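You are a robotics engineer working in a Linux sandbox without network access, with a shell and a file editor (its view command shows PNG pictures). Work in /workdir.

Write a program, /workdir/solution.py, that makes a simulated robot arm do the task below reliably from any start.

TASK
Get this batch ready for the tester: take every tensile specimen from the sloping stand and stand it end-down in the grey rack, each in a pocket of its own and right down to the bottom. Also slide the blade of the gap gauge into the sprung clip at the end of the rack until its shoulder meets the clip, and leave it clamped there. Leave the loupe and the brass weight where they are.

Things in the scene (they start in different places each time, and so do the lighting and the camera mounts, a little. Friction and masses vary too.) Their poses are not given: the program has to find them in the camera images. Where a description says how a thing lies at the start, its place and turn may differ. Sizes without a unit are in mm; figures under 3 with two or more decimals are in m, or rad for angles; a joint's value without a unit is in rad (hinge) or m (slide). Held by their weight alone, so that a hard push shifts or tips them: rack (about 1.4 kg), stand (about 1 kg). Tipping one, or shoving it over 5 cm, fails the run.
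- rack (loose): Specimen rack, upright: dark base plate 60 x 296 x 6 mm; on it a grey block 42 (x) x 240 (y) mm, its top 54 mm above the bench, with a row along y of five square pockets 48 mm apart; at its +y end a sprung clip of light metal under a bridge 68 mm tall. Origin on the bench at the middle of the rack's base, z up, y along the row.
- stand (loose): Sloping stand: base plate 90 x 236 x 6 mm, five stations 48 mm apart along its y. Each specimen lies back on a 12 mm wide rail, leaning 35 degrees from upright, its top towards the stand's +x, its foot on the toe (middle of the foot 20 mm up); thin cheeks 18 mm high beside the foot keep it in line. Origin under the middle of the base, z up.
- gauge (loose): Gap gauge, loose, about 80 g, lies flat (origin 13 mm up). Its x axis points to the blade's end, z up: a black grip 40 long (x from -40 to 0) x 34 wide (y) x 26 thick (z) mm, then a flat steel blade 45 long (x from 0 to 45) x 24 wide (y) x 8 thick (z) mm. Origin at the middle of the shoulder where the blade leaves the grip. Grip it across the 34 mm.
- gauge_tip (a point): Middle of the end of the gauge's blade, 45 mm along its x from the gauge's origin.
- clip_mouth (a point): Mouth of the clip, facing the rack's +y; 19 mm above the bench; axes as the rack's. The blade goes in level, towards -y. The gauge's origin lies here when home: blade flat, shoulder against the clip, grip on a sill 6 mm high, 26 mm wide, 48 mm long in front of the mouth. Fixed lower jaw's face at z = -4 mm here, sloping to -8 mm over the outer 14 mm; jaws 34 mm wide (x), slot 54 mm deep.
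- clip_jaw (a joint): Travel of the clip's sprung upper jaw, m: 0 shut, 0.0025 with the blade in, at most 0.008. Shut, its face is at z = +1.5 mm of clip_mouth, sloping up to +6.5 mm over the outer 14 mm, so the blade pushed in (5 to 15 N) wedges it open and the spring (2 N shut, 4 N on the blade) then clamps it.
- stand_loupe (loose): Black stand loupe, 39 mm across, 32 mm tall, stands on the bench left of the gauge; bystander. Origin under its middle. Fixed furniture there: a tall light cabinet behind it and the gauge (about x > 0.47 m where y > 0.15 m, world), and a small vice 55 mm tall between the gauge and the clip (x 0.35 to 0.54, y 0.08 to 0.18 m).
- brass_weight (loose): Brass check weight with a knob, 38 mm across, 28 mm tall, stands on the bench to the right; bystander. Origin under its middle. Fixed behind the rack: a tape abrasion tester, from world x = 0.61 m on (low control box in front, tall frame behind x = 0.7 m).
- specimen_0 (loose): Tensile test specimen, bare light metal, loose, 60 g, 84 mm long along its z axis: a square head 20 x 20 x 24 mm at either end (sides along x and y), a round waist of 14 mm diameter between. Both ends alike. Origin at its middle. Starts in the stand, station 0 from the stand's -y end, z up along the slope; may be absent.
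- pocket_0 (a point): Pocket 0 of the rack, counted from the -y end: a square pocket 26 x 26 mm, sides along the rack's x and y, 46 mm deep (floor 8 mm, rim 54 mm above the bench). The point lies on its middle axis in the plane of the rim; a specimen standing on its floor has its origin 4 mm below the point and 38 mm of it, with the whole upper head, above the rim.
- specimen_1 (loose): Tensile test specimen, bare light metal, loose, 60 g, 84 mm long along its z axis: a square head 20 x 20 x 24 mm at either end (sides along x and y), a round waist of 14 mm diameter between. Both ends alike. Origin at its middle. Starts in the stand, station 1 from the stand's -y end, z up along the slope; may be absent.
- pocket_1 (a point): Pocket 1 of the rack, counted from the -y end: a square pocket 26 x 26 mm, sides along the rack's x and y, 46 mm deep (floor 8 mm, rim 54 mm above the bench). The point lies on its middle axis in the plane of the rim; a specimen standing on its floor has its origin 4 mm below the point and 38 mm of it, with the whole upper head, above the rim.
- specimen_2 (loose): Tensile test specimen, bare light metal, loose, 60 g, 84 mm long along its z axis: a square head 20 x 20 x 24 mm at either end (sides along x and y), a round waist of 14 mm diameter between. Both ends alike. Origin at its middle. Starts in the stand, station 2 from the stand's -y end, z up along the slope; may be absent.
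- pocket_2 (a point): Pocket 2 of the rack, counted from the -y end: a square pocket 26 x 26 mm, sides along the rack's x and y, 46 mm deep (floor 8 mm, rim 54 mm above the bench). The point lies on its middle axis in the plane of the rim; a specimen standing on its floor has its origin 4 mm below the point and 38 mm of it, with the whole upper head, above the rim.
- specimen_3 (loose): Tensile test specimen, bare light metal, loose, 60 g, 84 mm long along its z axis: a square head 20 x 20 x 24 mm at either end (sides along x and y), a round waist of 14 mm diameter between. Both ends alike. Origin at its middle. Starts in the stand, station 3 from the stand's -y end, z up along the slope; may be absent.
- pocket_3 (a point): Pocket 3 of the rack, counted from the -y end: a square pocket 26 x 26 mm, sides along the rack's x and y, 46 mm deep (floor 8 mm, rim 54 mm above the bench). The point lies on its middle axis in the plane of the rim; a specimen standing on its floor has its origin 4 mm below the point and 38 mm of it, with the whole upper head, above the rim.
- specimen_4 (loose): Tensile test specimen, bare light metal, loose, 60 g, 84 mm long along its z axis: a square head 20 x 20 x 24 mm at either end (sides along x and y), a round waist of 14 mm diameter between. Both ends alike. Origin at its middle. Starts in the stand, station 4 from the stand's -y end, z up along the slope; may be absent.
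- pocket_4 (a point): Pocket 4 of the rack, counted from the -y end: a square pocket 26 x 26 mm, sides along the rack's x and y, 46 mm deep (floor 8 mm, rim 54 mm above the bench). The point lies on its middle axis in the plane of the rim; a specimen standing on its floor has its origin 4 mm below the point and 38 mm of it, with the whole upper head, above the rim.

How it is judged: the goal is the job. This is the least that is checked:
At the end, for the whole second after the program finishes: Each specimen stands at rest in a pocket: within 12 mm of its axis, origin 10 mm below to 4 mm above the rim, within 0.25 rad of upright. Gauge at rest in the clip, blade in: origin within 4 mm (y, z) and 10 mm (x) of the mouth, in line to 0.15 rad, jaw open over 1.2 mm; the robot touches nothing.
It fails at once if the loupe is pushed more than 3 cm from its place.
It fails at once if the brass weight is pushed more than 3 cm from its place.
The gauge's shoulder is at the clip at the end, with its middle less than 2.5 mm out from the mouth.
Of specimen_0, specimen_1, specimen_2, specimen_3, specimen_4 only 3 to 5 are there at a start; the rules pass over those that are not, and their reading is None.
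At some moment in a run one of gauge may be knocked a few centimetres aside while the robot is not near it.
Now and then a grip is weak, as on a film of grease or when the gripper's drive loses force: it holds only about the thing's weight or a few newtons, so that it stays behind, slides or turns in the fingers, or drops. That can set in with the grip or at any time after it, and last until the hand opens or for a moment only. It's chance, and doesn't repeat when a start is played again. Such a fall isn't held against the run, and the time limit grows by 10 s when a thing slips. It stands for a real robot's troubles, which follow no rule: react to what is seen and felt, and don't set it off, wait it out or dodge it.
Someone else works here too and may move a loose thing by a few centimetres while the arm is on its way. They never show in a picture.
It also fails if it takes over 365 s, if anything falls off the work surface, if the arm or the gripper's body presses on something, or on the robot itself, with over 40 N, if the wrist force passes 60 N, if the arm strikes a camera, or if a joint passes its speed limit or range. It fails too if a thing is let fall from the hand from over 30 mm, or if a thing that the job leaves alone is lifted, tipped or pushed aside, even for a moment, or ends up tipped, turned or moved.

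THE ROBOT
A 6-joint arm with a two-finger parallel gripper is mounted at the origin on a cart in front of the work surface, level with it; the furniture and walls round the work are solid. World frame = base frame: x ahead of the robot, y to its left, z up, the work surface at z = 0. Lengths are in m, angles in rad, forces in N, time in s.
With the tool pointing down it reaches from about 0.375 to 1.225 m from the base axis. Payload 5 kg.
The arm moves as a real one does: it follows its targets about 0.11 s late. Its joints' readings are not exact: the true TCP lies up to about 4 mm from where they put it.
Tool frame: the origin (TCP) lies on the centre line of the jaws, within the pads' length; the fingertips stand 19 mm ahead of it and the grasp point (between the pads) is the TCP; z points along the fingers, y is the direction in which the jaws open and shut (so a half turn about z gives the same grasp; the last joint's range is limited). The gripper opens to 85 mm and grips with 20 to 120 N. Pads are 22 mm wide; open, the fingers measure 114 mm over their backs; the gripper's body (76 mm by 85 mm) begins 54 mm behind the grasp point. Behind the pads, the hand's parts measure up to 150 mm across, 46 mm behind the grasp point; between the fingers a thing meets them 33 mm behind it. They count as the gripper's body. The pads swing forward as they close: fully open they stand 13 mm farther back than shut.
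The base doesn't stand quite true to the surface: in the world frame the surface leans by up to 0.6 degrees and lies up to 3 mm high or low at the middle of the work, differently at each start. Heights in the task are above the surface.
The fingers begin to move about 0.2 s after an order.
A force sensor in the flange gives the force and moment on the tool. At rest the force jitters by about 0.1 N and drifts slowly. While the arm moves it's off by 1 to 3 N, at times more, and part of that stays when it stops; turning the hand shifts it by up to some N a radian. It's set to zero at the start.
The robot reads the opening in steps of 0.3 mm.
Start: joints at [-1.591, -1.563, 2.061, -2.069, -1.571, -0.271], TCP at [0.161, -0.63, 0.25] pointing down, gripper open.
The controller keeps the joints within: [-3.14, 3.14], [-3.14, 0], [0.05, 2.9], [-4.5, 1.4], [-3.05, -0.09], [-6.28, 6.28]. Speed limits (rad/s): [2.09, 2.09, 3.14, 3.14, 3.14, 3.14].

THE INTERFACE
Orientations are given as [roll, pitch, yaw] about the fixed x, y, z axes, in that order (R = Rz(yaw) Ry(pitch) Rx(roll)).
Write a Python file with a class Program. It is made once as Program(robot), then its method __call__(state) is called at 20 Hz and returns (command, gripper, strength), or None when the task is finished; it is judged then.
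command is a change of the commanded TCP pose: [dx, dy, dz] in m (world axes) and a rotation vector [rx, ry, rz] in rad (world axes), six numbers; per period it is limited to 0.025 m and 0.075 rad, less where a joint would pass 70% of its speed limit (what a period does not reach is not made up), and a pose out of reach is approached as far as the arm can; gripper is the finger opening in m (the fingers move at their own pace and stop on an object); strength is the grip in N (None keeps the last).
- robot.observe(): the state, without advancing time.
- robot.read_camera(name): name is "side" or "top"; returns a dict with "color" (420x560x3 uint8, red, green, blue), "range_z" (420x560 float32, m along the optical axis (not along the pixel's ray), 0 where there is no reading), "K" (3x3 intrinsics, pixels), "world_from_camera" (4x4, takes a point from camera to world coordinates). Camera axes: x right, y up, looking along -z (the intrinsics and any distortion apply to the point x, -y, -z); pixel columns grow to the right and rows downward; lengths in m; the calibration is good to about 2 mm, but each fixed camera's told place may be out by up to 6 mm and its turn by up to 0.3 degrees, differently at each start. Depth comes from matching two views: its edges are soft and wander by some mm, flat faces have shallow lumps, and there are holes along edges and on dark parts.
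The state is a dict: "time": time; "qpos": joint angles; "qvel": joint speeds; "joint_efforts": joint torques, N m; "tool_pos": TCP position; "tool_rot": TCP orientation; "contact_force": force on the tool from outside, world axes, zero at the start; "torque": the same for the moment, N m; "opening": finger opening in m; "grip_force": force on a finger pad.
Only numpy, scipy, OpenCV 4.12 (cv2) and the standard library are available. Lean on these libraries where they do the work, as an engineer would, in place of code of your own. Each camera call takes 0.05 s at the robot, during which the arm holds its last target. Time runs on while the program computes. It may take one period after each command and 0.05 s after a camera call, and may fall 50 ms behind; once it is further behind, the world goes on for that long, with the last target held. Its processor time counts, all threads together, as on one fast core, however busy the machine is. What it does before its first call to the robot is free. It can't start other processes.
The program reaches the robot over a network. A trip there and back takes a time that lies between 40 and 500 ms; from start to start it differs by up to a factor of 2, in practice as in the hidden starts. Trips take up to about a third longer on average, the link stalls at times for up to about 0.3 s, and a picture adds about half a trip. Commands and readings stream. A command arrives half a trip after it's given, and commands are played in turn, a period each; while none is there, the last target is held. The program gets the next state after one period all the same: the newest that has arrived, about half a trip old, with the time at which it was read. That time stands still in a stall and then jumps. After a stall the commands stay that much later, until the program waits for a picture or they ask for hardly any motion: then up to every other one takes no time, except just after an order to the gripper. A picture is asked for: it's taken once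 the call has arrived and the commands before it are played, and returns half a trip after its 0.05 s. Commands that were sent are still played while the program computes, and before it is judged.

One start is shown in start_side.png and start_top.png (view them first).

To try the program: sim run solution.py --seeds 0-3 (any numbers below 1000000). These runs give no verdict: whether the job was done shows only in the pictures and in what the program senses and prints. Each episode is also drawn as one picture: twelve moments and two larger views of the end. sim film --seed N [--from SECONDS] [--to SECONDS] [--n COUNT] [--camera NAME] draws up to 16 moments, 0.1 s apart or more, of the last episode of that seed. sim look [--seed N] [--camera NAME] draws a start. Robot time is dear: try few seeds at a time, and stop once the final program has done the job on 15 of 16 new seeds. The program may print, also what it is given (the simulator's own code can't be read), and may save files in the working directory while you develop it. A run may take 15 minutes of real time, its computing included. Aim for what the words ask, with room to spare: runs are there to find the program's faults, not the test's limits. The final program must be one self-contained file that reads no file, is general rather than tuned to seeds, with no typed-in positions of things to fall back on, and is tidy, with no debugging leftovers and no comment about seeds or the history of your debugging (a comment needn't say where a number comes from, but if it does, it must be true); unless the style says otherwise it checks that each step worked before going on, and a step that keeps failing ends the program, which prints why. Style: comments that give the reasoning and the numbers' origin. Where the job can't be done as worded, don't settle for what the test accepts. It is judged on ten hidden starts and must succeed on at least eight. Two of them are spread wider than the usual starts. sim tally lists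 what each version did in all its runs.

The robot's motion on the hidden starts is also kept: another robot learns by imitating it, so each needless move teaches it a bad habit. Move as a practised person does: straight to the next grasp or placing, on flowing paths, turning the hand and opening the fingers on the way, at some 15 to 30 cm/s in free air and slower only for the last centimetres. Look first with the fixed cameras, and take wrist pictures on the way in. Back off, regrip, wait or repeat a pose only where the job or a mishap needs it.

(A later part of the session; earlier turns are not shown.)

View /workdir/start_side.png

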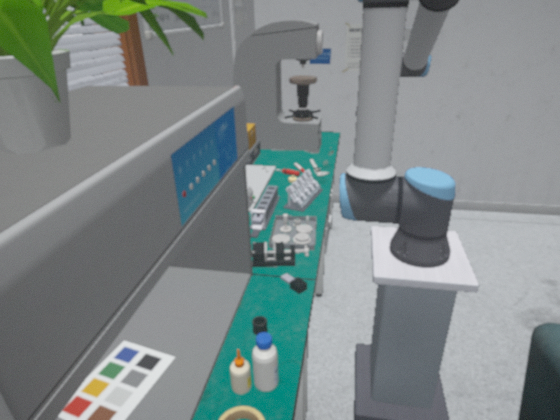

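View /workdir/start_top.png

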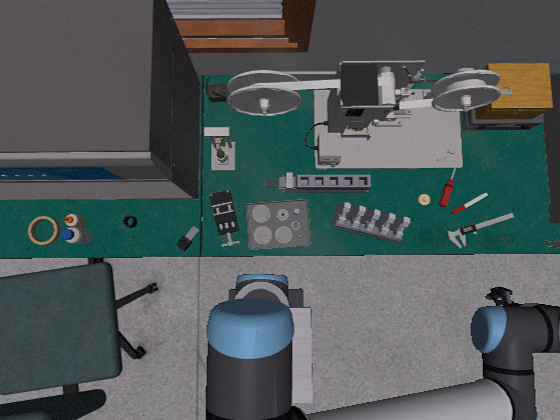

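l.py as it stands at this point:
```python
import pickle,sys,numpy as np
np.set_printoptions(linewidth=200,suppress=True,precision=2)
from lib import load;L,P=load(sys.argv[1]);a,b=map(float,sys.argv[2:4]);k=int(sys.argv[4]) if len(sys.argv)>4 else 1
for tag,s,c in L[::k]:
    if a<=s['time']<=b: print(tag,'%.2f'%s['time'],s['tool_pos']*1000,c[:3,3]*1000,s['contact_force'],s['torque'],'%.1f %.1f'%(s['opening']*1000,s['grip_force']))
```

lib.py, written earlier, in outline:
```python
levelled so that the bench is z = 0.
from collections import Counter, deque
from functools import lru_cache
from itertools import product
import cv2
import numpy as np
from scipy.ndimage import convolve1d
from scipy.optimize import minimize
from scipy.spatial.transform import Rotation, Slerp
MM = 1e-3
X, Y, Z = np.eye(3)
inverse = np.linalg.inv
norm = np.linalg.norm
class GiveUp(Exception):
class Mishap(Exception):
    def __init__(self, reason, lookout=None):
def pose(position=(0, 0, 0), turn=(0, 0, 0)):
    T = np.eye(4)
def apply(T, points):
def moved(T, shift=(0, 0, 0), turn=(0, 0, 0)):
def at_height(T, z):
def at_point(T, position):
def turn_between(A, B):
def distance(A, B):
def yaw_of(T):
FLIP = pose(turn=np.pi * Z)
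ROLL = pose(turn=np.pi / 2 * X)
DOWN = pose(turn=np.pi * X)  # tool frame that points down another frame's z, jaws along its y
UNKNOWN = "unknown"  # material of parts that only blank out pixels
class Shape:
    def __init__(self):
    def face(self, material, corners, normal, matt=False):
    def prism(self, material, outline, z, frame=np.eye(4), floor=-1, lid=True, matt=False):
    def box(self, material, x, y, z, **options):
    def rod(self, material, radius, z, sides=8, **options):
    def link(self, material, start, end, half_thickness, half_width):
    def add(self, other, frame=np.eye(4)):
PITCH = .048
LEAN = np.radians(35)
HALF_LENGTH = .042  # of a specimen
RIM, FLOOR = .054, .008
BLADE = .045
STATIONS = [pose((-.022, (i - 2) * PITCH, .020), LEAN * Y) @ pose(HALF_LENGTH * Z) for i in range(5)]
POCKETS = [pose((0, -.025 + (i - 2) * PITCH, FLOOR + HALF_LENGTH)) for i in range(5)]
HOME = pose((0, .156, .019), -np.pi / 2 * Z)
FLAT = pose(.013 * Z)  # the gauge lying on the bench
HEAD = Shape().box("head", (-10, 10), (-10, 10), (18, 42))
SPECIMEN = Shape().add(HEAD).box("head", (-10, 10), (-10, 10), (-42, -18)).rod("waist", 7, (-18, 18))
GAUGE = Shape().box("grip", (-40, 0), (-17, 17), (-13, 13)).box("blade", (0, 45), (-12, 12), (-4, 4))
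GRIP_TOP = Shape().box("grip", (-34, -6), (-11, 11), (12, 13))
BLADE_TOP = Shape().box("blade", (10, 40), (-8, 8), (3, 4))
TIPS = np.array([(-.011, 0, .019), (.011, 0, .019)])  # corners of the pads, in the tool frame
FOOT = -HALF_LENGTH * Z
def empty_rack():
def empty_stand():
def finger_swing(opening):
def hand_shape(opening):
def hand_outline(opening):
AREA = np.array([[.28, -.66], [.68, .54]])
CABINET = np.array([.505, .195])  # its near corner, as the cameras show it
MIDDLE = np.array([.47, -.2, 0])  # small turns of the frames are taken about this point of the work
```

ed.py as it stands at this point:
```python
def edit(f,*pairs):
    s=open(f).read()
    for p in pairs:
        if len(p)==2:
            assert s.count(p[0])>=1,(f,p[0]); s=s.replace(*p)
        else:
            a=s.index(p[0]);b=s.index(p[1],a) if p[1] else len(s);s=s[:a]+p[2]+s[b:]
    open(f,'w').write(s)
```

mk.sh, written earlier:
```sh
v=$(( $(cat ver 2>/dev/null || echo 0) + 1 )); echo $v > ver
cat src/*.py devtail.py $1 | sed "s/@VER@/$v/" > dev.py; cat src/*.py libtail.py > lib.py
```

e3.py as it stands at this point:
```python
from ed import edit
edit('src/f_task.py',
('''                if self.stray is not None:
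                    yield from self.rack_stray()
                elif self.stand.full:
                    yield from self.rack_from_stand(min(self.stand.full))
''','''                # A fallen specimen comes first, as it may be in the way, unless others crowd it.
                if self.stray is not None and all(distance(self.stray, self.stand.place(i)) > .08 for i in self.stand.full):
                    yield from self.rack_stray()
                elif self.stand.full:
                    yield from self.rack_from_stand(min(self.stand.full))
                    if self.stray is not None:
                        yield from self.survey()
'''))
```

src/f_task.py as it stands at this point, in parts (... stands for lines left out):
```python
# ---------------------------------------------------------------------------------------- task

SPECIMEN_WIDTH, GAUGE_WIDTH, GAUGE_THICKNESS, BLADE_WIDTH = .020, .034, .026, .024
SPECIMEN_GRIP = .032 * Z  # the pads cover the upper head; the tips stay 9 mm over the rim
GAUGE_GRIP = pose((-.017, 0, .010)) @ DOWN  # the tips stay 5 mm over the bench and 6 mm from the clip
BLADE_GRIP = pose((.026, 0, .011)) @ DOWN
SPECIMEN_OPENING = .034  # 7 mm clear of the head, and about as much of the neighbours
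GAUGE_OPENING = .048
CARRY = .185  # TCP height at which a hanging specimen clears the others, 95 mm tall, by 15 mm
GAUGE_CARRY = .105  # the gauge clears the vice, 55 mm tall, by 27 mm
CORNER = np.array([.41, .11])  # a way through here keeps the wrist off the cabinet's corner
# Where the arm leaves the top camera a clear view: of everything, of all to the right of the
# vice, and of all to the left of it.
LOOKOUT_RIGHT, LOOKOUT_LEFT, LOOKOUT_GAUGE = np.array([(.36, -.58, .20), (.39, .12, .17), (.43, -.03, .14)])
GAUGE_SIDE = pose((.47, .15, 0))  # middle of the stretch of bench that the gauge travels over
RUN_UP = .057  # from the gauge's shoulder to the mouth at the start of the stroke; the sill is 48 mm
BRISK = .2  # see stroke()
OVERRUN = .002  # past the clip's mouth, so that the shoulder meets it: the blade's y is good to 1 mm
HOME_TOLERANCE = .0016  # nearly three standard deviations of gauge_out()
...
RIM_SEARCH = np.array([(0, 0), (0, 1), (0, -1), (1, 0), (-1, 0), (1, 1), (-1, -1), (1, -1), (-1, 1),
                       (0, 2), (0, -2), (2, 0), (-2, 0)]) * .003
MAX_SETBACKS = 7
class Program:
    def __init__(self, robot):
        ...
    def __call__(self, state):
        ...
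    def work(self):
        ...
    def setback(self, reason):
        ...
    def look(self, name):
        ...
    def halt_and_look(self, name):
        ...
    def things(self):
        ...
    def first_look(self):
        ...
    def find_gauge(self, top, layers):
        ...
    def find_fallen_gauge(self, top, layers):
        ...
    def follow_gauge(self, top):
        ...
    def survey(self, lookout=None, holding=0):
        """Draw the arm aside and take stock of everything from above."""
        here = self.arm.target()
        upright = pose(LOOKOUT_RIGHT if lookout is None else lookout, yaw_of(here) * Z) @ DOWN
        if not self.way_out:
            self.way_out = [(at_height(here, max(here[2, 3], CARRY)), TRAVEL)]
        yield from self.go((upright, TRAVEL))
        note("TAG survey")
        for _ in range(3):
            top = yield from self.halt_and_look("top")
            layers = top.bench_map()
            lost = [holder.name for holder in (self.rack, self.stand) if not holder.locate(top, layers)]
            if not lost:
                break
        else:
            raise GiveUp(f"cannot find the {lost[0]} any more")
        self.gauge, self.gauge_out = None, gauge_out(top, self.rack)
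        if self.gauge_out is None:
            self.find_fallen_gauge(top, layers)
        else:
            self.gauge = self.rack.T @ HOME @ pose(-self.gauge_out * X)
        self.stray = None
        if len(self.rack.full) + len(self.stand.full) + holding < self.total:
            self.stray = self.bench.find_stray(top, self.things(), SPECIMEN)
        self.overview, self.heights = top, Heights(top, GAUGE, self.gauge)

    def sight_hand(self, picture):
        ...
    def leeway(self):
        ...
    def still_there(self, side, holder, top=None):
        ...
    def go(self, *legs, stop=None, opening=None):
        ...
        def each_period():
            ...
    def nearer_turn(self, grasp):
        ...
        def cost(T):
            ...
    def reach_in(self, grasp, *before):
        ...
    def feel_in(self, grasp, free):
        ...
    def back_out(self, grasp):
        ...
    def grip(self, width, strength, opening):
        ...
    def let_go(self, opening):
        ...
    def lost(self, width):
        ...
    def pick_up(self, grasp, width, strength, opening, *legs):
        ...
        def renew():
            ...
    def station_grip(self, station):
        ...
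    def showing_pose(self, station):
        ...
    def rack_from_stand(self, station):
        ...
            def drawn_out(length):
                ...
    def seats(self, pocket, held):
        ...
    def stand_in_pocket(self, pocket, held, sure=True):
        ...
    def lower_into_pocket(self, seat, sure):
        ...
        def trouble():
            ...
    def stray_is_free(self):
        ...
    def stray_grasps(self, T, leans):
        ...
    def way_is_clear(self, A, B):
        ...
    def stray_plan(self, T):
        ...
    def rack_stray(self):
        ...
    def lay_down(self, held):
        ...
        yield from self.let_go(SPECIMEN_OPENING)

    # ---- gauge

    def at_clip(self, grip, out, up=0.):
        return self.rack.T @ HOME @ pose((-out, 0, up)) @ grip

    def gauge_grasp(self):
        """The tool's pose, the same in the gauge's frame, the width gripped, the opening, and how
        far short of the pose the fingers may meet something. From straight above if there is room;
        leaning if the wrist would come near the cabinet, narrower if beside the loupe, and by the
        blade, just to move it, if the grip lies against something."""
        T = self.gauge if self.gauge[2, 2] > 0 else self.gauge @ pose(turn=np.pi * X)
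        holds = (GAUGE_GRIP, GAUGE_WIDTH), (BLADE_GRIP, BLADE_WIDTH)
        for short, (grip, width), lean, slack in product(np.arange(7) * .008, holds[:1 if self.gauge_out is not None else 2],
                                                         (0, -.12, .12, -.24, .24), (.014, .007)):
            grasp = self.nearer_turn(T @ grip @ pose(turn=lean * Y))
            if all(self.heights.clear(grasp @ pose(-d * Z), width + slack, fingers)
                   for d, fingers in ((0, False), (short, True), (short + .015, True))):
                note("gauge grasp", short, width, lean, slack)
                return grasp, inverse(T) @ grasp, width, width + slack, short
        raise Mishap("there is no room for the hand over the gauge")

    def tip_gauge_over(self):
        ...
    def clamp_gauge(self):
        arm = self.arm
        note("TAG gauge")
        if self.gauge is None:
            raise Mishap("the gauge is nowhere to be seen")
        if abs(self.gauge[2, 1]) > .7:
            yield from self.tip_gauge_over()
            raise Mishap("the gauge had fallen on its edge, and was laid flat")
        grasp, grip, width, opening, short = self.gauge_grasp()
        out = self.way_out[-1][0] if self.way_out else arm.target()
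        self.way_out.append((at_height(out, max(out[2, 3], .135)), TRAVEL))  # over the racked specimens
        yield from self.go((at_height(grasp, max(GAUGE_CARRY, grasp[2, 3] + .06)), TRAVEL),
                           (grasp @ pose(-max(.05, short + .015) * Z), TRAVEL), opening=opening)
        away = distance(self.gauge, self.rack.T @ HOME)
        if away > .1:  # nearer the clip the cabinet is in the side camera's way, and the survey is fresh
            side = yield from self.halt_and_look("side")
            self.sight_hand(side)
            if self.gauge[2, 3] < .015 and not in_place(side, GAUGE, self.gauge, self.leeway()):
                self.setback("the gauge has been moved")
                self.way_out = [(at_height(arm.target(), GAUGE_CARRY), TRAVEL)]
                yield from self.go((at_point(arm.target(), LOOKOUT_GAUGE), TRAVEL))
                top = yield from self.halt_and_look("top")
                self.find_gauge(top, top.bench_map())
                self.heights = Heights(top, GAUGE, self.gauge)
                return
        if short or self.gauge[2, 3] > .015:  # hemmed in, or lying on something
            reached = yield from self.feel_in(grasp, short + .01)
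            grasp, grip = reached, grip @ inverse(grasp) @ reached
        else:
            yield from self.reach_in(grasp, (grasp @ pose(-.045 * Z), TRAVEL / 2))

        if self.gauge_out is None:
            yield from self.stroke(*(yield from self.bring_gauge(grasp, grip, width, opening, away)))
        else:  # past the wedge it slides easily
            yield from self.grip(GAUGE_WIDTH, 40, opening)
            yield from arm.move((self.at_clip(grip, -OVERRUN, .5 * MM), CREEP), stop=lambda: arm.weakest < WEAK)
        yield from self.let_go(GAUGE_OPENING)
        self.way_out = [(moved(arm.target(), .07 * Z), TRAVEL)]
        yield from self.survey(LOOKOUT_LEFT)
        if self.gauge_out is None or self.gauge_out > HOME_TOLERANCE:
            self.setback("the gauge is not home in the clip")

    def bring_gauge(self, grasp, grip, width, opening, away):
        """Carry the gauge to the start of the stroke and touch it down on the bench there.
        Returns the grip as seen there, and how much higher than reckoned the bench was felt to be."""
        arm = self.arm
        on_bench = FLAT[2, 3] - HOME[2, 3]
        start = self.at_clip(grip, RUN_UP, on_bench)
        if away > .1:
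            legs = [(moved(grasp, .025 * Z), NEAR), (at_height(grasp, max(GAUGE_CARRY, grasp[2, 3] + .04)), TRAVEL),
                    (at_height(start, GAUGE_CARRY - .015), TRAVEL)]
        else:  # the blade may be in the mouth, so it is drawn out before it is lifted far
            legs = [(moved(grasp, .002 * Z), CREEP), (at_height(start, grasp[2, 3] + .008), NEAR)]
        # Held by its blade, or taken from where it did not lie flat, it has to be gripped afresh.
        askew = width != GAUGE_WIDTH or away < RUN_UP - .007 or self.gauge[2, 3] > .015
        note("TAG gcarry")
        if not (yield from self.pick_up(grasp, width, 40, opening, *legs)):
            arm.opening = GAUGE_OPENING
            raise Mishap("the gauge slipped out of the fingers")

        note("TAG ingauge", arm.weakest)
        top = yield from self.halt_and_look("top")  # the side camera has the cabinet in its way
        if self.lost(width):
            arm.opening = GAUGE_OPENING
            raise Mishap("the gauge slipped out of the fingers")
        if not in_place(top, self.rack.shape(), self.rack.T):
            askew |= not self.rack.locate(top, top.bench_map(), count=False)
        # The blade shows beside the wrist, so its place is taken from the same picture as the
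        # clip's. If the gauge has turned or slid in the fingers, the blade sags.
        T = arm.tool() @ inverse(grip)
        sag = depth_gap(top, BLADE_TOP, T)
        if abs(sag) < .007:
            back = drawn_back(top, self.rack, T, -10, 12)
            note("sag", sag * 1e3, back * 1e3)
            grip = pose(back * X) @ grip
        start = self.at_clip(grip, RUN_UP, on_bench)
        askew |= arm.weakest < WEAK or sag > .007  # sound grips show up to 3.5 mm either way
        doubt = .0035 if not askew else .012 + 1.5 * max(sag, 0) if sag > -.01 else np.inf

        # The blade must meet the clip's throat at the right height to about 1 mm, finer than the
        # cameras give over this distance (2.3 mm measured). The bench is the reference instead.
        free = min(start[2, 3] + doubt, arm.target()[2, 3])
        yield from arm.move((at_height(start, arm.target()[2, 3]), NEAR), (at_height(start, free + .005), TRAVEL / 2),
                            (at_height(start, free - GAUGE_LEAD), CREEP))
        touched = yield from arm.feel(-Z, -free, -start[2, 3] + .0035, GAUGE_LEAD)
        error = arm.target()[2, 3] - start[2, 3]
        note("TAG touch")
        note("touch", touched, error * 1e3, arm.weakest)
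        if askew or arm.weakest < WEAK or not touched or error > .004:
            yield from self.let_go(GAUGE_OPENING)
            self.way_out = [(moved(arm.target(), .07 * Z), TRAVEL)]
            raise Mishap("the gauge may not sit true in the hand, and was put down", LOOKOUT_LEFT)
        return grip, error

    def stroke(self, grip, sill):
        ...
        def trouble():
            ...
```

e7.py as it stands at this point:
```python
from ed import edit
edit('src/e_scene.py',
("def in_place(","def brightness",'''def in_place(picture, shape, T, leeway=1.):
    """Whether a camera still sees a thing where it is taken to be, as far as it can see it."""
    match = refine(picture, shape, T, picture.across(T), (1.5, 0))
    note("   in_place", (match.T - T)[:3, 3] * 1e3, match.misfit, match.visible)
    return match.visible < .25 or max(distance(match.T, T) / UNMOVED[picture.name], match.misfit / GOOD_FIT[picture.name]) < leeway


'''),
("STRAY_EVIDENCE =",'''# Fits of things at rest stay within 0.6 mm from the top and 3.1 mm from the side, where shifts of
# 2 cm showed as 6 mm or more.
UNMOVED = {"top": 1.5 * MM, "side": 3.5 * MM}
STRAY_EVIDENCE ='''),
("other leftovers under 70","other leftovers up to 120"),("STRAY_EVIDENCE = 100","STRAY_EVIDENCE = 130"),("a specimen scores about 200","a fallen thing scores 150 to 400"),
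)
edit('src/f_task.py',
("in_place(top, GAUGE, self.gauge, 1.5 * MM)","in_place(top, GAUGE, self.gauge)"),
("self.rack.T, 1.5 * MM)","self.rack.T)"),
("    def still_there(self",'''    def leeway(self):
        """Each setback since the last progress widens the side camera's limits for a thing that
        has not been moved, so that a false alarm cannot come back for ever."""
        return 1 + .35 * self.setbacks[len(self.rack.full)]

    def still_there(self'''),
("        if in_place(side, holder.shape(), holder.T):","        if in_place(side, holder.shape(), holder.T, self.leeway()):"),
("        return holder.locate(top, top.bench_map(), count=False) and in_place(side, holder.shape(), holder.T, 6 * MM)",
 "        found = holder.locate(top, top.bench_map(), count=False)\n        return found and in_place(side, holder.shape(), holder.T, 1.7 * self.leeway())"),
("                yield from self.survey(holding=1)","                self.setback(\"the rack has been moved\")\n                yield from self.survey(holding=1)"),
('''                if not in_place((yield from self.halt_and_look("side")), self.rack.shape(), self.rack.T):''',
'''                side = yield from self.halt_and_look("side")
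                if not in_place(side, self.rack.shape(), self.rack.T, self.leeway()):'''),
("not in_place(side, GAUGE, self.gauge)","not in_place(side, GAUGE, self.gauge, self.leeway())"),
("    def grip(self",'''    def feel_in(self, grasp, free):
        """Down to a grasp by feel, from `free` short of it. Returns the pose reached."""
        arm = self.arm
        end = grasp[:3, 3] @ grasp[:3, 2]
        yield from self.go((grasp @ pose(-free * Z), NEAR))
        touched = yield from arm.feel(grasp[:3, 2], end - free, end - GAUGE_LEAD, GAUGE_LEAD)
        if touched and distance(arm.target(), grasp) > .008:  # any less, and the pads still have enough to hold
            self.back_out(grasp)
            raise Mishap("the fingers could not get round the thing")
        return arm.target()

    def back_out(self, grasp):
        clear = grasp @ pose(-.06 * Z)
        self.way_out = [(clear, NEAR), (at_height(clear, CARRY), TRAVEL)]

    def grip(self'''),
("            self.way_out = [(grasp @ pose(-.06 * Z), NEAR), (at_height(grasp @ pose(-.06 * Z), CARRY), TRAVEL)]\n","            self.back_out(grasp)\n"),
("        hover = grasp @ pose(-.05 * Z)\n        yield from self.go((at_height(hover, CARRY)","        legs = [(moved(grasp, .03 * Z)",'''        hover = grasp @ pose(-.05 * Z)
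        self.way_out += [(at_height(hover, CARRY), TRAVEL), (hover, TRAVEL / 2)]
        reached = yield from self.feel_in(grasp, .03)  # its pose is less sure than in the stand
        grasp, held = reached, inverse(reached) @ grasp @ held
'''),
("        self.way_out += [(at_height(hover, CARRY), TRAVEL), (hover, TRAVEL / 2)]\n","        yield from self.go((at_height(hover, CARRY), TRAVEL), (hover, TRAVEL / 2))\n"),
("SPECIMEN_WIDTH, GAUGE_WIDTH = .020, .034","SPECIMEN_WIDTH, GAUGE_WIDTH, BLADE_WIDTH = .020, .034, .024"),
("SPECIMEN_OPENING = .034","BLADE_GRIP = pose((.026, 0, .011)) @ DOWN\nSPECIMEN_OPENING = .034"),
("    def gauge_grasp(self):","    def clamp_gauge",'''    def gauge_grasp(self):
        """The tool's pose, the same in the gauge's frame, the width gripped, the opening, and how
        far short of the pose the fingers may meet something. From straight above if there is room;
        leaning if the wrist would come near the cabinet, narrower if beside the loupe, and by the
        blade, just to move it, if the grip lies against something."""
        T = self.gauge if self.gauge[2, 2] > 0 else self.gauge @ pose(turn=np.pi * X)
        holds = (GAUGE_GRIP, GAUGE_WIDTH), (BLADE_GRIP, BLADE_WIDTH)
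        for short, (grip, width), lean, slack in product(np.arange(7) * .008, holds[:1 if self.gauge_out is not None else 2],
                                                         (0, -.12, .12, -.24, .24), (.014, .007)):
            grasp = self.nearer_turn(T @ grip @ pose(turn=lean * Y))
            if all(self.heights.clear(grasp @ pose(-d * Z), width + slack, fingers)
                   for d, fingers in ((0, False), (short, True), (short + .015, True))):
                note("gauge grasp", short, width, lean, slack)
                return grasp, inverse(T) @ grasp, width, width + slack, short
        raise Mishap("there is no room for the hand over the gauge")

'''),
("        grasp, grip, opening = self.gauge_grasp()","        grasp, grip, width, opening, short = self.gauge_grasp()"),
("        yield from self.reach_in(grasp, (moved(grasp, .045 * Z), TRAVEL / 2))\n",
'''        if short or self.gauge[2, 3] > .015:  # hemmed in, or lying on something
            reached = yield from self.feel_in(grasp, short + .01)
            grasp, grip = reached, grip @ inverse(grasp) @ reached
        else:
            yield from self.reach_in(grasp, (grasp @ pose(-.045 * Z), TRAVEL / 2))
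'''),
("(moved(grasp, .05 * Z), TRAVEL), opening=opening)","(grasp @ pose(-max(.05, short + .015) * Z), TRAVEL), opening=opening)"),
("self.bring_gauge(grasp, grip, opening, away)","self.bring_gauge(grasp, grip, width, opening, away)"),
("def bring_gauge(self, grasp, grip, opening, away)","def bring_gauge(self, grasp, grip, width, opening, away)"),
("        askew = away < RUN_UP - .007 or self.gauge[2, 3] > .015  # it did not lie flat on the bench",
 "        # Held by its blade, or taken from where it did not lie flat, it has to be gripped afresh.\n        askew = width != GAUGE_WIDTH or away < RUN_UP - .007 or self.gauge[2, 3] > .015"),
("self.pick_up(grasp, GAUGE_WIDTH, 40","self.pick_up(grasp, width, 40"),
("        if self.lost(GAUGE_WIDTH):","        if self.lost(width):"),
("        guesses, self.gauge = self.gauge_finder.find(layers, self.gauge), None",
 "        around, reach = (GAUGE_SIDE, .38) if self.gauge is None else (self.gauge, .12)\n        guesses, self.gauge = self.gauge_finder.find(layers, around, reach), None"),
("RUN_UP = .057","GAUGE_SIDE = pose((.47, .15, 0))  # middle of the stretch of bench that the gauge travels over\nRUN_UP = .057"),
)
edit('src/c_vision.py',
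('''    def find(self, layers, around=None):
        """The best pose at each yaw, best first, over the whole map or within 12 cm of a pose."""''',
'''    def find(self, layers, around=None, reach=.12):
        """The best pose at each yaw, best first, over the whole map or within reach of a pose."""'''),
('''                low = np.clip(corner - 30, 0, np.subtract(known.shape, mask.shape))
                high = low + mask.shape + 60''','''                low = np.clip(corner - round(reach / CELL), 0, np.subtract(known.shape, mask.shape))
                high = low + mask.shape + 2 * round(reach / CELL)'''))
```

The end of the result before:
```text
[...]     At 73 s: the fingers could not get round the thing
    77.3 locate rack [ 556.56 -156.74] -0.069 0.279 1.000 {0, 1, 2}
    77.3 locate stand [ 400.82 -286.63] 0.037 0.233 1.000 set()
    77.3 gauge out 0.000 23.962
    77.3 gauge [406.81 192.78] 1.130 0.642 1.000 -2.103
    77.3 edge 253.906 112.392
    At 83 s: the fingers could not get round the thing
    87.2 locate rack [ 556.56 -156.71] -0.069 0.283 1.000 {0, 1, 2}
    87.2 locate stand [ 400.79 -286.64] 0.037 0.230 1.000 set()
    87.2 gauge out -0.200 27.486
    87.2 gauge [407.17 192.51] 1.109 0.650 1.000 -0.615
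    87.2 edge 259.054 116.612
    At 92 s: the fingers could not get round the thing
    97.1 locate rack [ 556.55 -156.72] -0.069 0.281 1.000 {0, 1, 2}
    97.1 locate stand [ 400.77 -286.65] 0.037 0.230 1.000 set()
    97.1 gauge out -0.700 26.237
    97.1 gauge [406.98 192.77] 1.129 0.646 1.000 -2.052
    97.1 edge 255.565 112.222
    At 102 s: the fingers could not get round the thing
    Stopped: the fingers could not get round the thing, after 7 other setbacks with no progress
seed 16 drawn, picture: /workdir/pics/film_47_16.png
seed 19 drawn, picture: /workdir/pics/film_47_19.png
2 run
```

```bash
cd /workdir; export OMP_NUM_THREADS=1; python3 l.py 9228_13 42 43.8 | cut -c1-140; python3 - <<'E'
from lib import *
L,P=load('9228_13');r=[r for r in P if r[0]=='survey'][1];print(r[6]['gauge']*[1,1,1,1e3])
p=pic(r);m=Match(p,GAUGE,r[6]['gauge']);sheet([show(m,10)])
E
```

```text
gauge 42.05 [391.5 172.   97.7] [391.8 172.1  83.4] [ 1.7 -0.2 -2. ] [-0.  0. -0.] 47.9 0.0
gauge 42.09 [391.5 172.   93.7] [391.8 172.1  79.6] [ 0.9 -0.5 -1.5] [-0.  0. -0.] 47.9 0.0
gauge 42.13 [391.4 172.   91.2] [391.9 172.2  75.3] [ 0.9 -1.5 -0.6] [-0.  0. -0.] 47.9 0.0
gauge 42.20 [391.5 172.   89.3] [391.9 172.2  70.9] [ 1.2 -0.6 -0. ] [-0.  0. -0.] 47.9 0.0
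gauge 42.25 [391.6 172.1  88.6] [391.9 172.2  66.7] [ 0.5 -0.5  0.9] [-0.  0. -0.] 47.9 0.0
gauge 42.30 [391.8 172.1  87.7] [391.9 172.2  63.3] [ 0.5 -0.3  1.5] [-0.  0. -0.] 47.9 0.0
gauge 42.35 [391.9 172.1  86. ] [392.  172.3  60.8] [ 1.  -1.2  1.2] [-0.  0. -0.] 47.9 0.0
gauge 42.40 [392.  172.1  83.5] [392.  172.3  59.4] [ 1.5 -0.6  0.6] [-0.  0. -0.] 47.9 0.0
gauge 42.45 [392.  172.1  80.1] [392.  172.3  58.9] [ 0.8 -0.8  0.4] [-0.  0. -0.] 47.9 0.0
gauge 42.50 [392.  172.2  76.2] [392.  172.3  58.8] [ 1.6 -0.5 -0.2] [-0.  0. -0.] 47.9 0.0
gauge 42.54 [392.  172.2  72.7] [392.  172.3  57.6] [ 0.4 -0.8  0.7] [-0.  0. -0.] 47.9 0.0
gauge 42.60 [392.  172.2  68. ] [392.  172.3  57.6] [ 0.8 -0.6 -0.5] [-0.  0. -0.] 47.9 0.0
gauge 42.64 [391.9 172.2  65.1] [392.  172.3  57.6] [ 1.5  0.1 -0. ] [-0.  0. -0.] 47.9 0.0
gauge 42.69 [391.9 172.3  62.4] [392.  172.3  57.6] [ 1.3 -0.9  0.3] [-0.  0. -0.] 47.9 0.0
gauge 42.75 [391.8 172.3  60.4] [392.  172.3  57.6] [ 0.5 -0.7 -0.3] [-0.  0. -0.] 47.9 0.0
gauge 42.79 [391.8 172.3  59.6] [392.  172.3  57.6] [ 0.5 -0.2  0.4] [-0.   0.1 -0. ] 47.9 0.1
gauge 42.85 [391.9 172.3  58.7] [392.  172.3  57.5] [-0.  -0.4  1.6] [ 0.   0.2 -0. ] 47.9 0.7
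gauge 42.89 [392.  172.3  58.2] [392.  172.3  57. ] [-0.7 -0.2  2.9] [ 0.1  0.3 -0. ] 47.9 1.2
gauge 42.95 [392.  172.3  57.8] [392.  172.3  57.8] [-1.  -0.2  4.6] [ 0.1  0.4 -0. ] 47.9 1.6
gauge 43.00 [392.  172.3  57.7] [392.  172.3  58. ] [-1.2 -0.   5.2] [ 0.1  0.4 -0. ] 47.9 1.9
gauge 43.05 [392.1 172.3  57.7] [392.  172.3  58.7] [-1.1 -0.4  5.4] [ 0.1  0.5 -0. ] 47.9 2.0
gauge 43.09 [392.1 172.3  57.7] [392.  172.3  60.4] [-1.5  0.   5.6] [ 0.1  0.5 -0. ] 47.9 2.1
gauge 43.15 [392.1 172.3  57.7] [391.9 172.2  63.2] [-1.6 -0.3  6.2] [ 0.1  0.5 -0. ] 47.9 2.2
gauge 43.20 [392.1 172.3  57.5] [391.9 172.2  67. ] [-1.9  0.4  5.9] [ 0.2  0.6 -0. ] 47.9 2.4
gauge 43.25 [392.1 172.3  57.6] [391.9 172.2  71.3] [-1.6  0.2  5.2] [ 0.2  0.5 -0. ] 47.9 2.1
gauge 43.30 [392.  172.3  57.8] [391.9 172.2  75.8] [-1.4  0.2  3.4] [ 0.2  0.5 -0. ] 47.9 1.6
gauge 43.34 [391.9 172.3  58. ] [391.8 172.1  80.3] [-1.   0.4  1.4] [ 0.3  0.4 -0. ] 47.9 1.1
gauge 43.40 [391.8 172.3  58.9] [391.8 172.1  84.8] [ 0.1 -0.3 -0.8] [ 0.1  0.2 -0. ] 47.9 0.3
gauge 43.44 [391.8 172.3  60.2] [391.8 172.1  89.6] [ 0.2 -0.5 -0.8] [-0.  0. -0.] 47.9 0.0
gauge 43.49 [391.8 172.2  62.6] [391.7 172.   95.4] [ 1.  -1.3 -1. ] [-0.  0. -0.] 47.9 0.0
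gauge 43.54 [391.8 172.2  65.9] [391.7 172.  102.9] [ 0.8 -0.3 -0.7] [-0.  0. -0.] 47.9 0.0
gauge 43.59 [391.8 172.2  69.8] [391.6 171.9 112.5] [ 0.6 -0.3 -0.2] [-0.   0.1 -0. ] 47.9 0.0
gauge 43.65 [391.8 172.2  74.8] [391.5 171.8 123.9] [-0.1 -0.5 -0.3] [-0.  0. -0.] 47.9 0.0
gauge 43.69 [391.8 172.1  78.4] [391.4 171.7 136.5] [ 0.9 -0.5 -0.3] [-0.  0. -0.] 47.9 0.0
gauge 43.74 [391.8 172.1  83. ] [391.4 171.5 149.4] [ 0.4 -1.2 -1. ] [-0.  0. -0.] 47.9 0.0
gauge 43.80 [391.8 172.1  88.8] [391.2 170.6 161.6] [ 2.2 -0.4 -1.5] [-0.  0. -0.] 47.9 0.0
[[   0.5   -0.     0.9  406.5]
 [   0.9    0.    -0.5  192. ]
 [   0.     1.     0.    17. ]
 [   0.     0.     0.  1000. ]]
```

```bash
cd /workdir; export OMP_NUM_THREADS=1; cat > e9.py <<'E'
from ed import edit
edit('src/f_task.py',
("SPECIMEN_WIDTH, GAUGE_WIDTH, GAUGE_THICKNESS, BLADE_WIDTH = .020, .034, .026, .024","SPECIMEN_WIDTH, GAUGE_WIDTH = .020, .034"),
("GAUGE_GRIP = pose","SPECIMEN_OPENING =",'''# Ways to hold the gauge, as (TCP from its origin, width): by the grip, or else by the blade. Lying
# flat, the tips stay 5 mm over the bench and 6 mm from the clip. On its edge it is held so high
# that no finger comes under it when it is tipped over.
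FLAT_HOLDS = ((-.017, 0, .010), GAUGE_WIDTH), ((.026, 0, .011), .024)
EDGE_HOLDS = ((-.020, 0, .021), .026), ((.020, 0, .014), .008)
'''),
("    def gauge_grasp(self):","        out = self.way_out[-1][0]",'''    def gauge_grasp(self, on_edge):
        """The tool's pose, the same in the gauge's frame, the width gripped, the opening, and how
        far short of the pose the fingers may meet something. From straight above if there is room;
        leaning if the wrist would come near the cabinet, narrower if beside the loupe, and by the
        blade, just to move it, if the grip lies against something."""
        T = max((self.gauge @ np.linalg.matrix_power(ROLL, n) for n in range(4)), key=lambda T: T[2, 2])
        holds = EDGE_HOLDS if on_edge else FLAT_HOLDS if self.gauge_out is None else FLAT_HOLDS[:1]
        for short, (point, width), lean, slack in product(np.arange(7) * .008, holds, (0, -.12, .12, -.24, .24), (.014, .007)):
            grasp = self.nearer_turn(T @ pose(point, lean * Y) @ DOWN)
            if all(self.heights.clear(grasp @ pose(-d * Z), width + slack, fingers)
                   for d, fingers in ((0, False), (short, True), (short + .015, True))):
                note("gauge grasp", short, width, lean, slack)
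                return grasp, inverse(T) @ grasp, width, width + slack, short
        raise Mishap("there is no room for the hand over the gauge")

    def tip_gauge_over(self, grasp, grip, width, opening):
        """Let a gauge that lay on its edge go just over a free patch of bench, rolled by 47 degrees:
        10 more than its grip, 34 by 26 mm, needs to fall on its face."""
        height = GAUGE_CARRY + .03
        spot = self.heights.free_spot(grasp[:2, 3])
        downs = [pose((*spot, .028), yaw * Z) @ pose(turn=roll * X) @ grip
                 for yaw in np.arange(8) * np.pi / 4 for roll in np.radians([-47, 47])]
        downs = [down for down in downs if self.heights.clear(down, opening)
                 and self.way_is_clear(at_height(grasp, height), at_height(down, height))]
        if not downs:
            raise Mishap("there is no room to tip the gauge over")
        down = min(downs, key=lambda down: norm(turn_between(grasp, down)))
        yield from self.pick_up(grasp, width, 40, opening, (at_height(grasp, height), TRAVEL),
                                (at_height(down, height), TRAVEL), (moved(down, .02 * Z), TRAVEL), (down, NEAR))
        yield from self.let_go(width + .008)
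        self.back_out(self.arm.target())

    def clamp_gauge(self):
        arm = self.arm
        note("TAG gauge")
        if self.gauge is None:
            raise Mishap("the gauge is nowhere to be seen")
        on_edge = abs(self.gauge[2, 1]) > .7
        grasp, grip, width, opening, short = self.gauge_grasp(on_edge)
'''),
('''        if self.gauge_out is None:
            yield from self.stroke(''','''        if on_edge:
            yield from self.tip_gauge_over(grasp, grip, width, opening)
            raise Mishap("the gauge had fallen on its edge, and was laid flat")
        if self.gauge_out is None:
            yield from self.stroke('''),
("        askew |= arm.weakest < WEAK or sag > .007  # sound grips show up to 3.5 mm either way\n        doubt = .0035 if not askew else .012 + 1.5 * max(sag, 0) if sag > -.01 else np.inf\n",
'''        askew |= arm.weakest < WEAK or sag > .007  # sound grips show up to 4 mm either way
        doubt = .012 + 1.5 * np.fmax(sag, 0) if askew else .0035  # in the height of its lowest point
        if arm.weakest < WEAK and not sag > -.01:  # the blade is hidden, and may hang anyhow
            doubt = np.inf
'''),
("if short or self.gauge[2, 3] > .015:  # hemmed in, or lying on something","if short or (self.gauge[2, 3] > .015 and self.gauge_out is None):  # hemmed in, or not flat on the bench"),
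("        if away > .1:  # nearer the clip","        if away > .1:  # nearer the clip"),
)
E
python3 e9.py; sh mk.sh drop.py; sim run dev.py --seeds 19 2>&1 | cut -c1-200
```

```text
seed 19: ran (151.02 s, 4.83 s of it while the program computed)
  peaks (forces smoothed over 0.04 s; joint_speed as a share of its limit): {'wrist_N': 7.29, 'joint_speed': 0.59}; upsets: ['gauge knocked at 8.2 s']
  printed:
    /workdir/logs/r9228_14.pkl
    0.3 locate stand [ 400.82 -286.68] 0.037 0.256 1.000 {0, 2, 4}
    0.3 locate rack [ 556.72 -156.9 ] -0.068 0.226 1.000 set()
    0.3 gauge [390.36 314.08] 0.269 0.196 1.000 0.865
    At 6 s: weak grip, gripping again
    28.6 gauge [433.34 348.09] 0.382 0.201 1.000 -0.252
    28.8 gauge grasp 0.000 0.034 0 0.014
    At 36 s: the gauge slipped out of the fingers
    39.6 locate rack [ 556.59 -156.61] -0.069 0.290 1.000 {0, 1, 2}
    39.6 locate stand [ 400.87 -285.57] 0.036 0.249 1.000 set()
    39.6 gauge out -0.300 27.267
    39.6 gauge [402.47 194.97] 1.256 0.636 1.000 0.087
    39.6 edge 249.098 105.367
    39.6 gauge grasp 0.000 0.026 0 0.014
    At 51 s: the gauge had fallen on its edge, and was laid flat
    56.0 locate rack [ 556.58 -156.6 ] -0.069 0.283 1.000 {0, 1, 2}
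    56.0 locate stand [ 400.81 -285.57] 0.037 0.251 1.000 set()
    56.0 gauge out -0.100 26.374
    56.0 gauge [440.1  244.85] 0.802 0.534 1.000 -2.549
    56.0 edge 274.633 144.090
    56.0 gauge grasp 0.000 0.026 0 0.014
    At 67 s: the gauge had fallen on its edge, and was laid flat
    72.6 locate rack [ 556.56 -156.65] -0.069 0.289 1.000 {0, 1, 2}
    72.6 locate stand [ 400.86 -285.59] 0.037 0.253 1.000 set()
    72.6 gauge out -0.500 25.080
    72.6 gauge [446.46 239.69] 0.760 0.513 1.000 -1.368
    72.6 edge 274.906 150.380
    72.6 gauge grasp 0.000 0.026 0 0.014
    At 84 s: the gauge had fallen on its edge, and was laid flat
    89.0 locate rack [ 556.57 -156.62] -0.069 0.284 1.000 {0, 1, 2}
    89.0 locate stand [ 400.85 -285.56] 0.037 0.255 1.000 set()
    89.0 gauge out -0.400 27.578
    89.0 gauge [440.63 244.08] 0.777 0.560 1.000 0.270
    89.0 edge 285.568 130.545
    89.0 gauge grasp 0.000 0.026 0 0.014
    At 100 s: the gauge had fallen on its edge, and was laid flat
    105.4 locate rack [ 556.57 -156.62] -0.069 0.283 1.000 {0, 1, 2}
    105.4 locate stand [ 400.87 -285.58] 0.037 0.254 1.000 set()
    105.4 gauge out -0.300 25.947
    105.4 gauge [442.08 245.57] 0.777 0.514 1.000 -2.464
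    105.4 edge 278.020 142.707
    105.4 gauge grasp 0.000 0.026 0 0.014
    At 117 s: the gauge had fallen on its edge, and was laid flat
    121.8 locate rack [ 556.56 -156.63] -0.069 0.286 1.000 {0, 1, 2}
    121.8 locate stand [ 400.89 -285.58] 0.036 0.250 1.000 set()
    121.8 gauge out -0.100 26.601
    121.8 gauge [440.47 244.34] 0.854 0.520 1.000 0.177
    121.8 edge 274.276 142.159
    121.8 gauge grasp 0.000 0.026 0 0.014
    At 133 s: the gauge had fallen on its edge, and was laid flat
    138.2 locate rack [ 556.57 -156.62] -0.069 0.288 1.000 {0, 1, 2}
    138.2 locate stand [ 400.82 -285.54] 0.037 0.251 1.000 set()
    138.2 gauge out 0.000 26.526
    138.2 gauge [441.61 245.33] 0.774 0.546 1.000 0.950
    138.2 edge 280.459 132.984
    138.2 gauge grasp 0.000 0.026 0 0.014
    At 150 s: the gauge had fallen on its edge, and was laid flat
    Stopped: the gauge had fallen on its edge, and was laid flat, after 7 other setbacks with no progress
seed 19 drawn, picture: /workdir/pics/film_48_19.png
1 run
```

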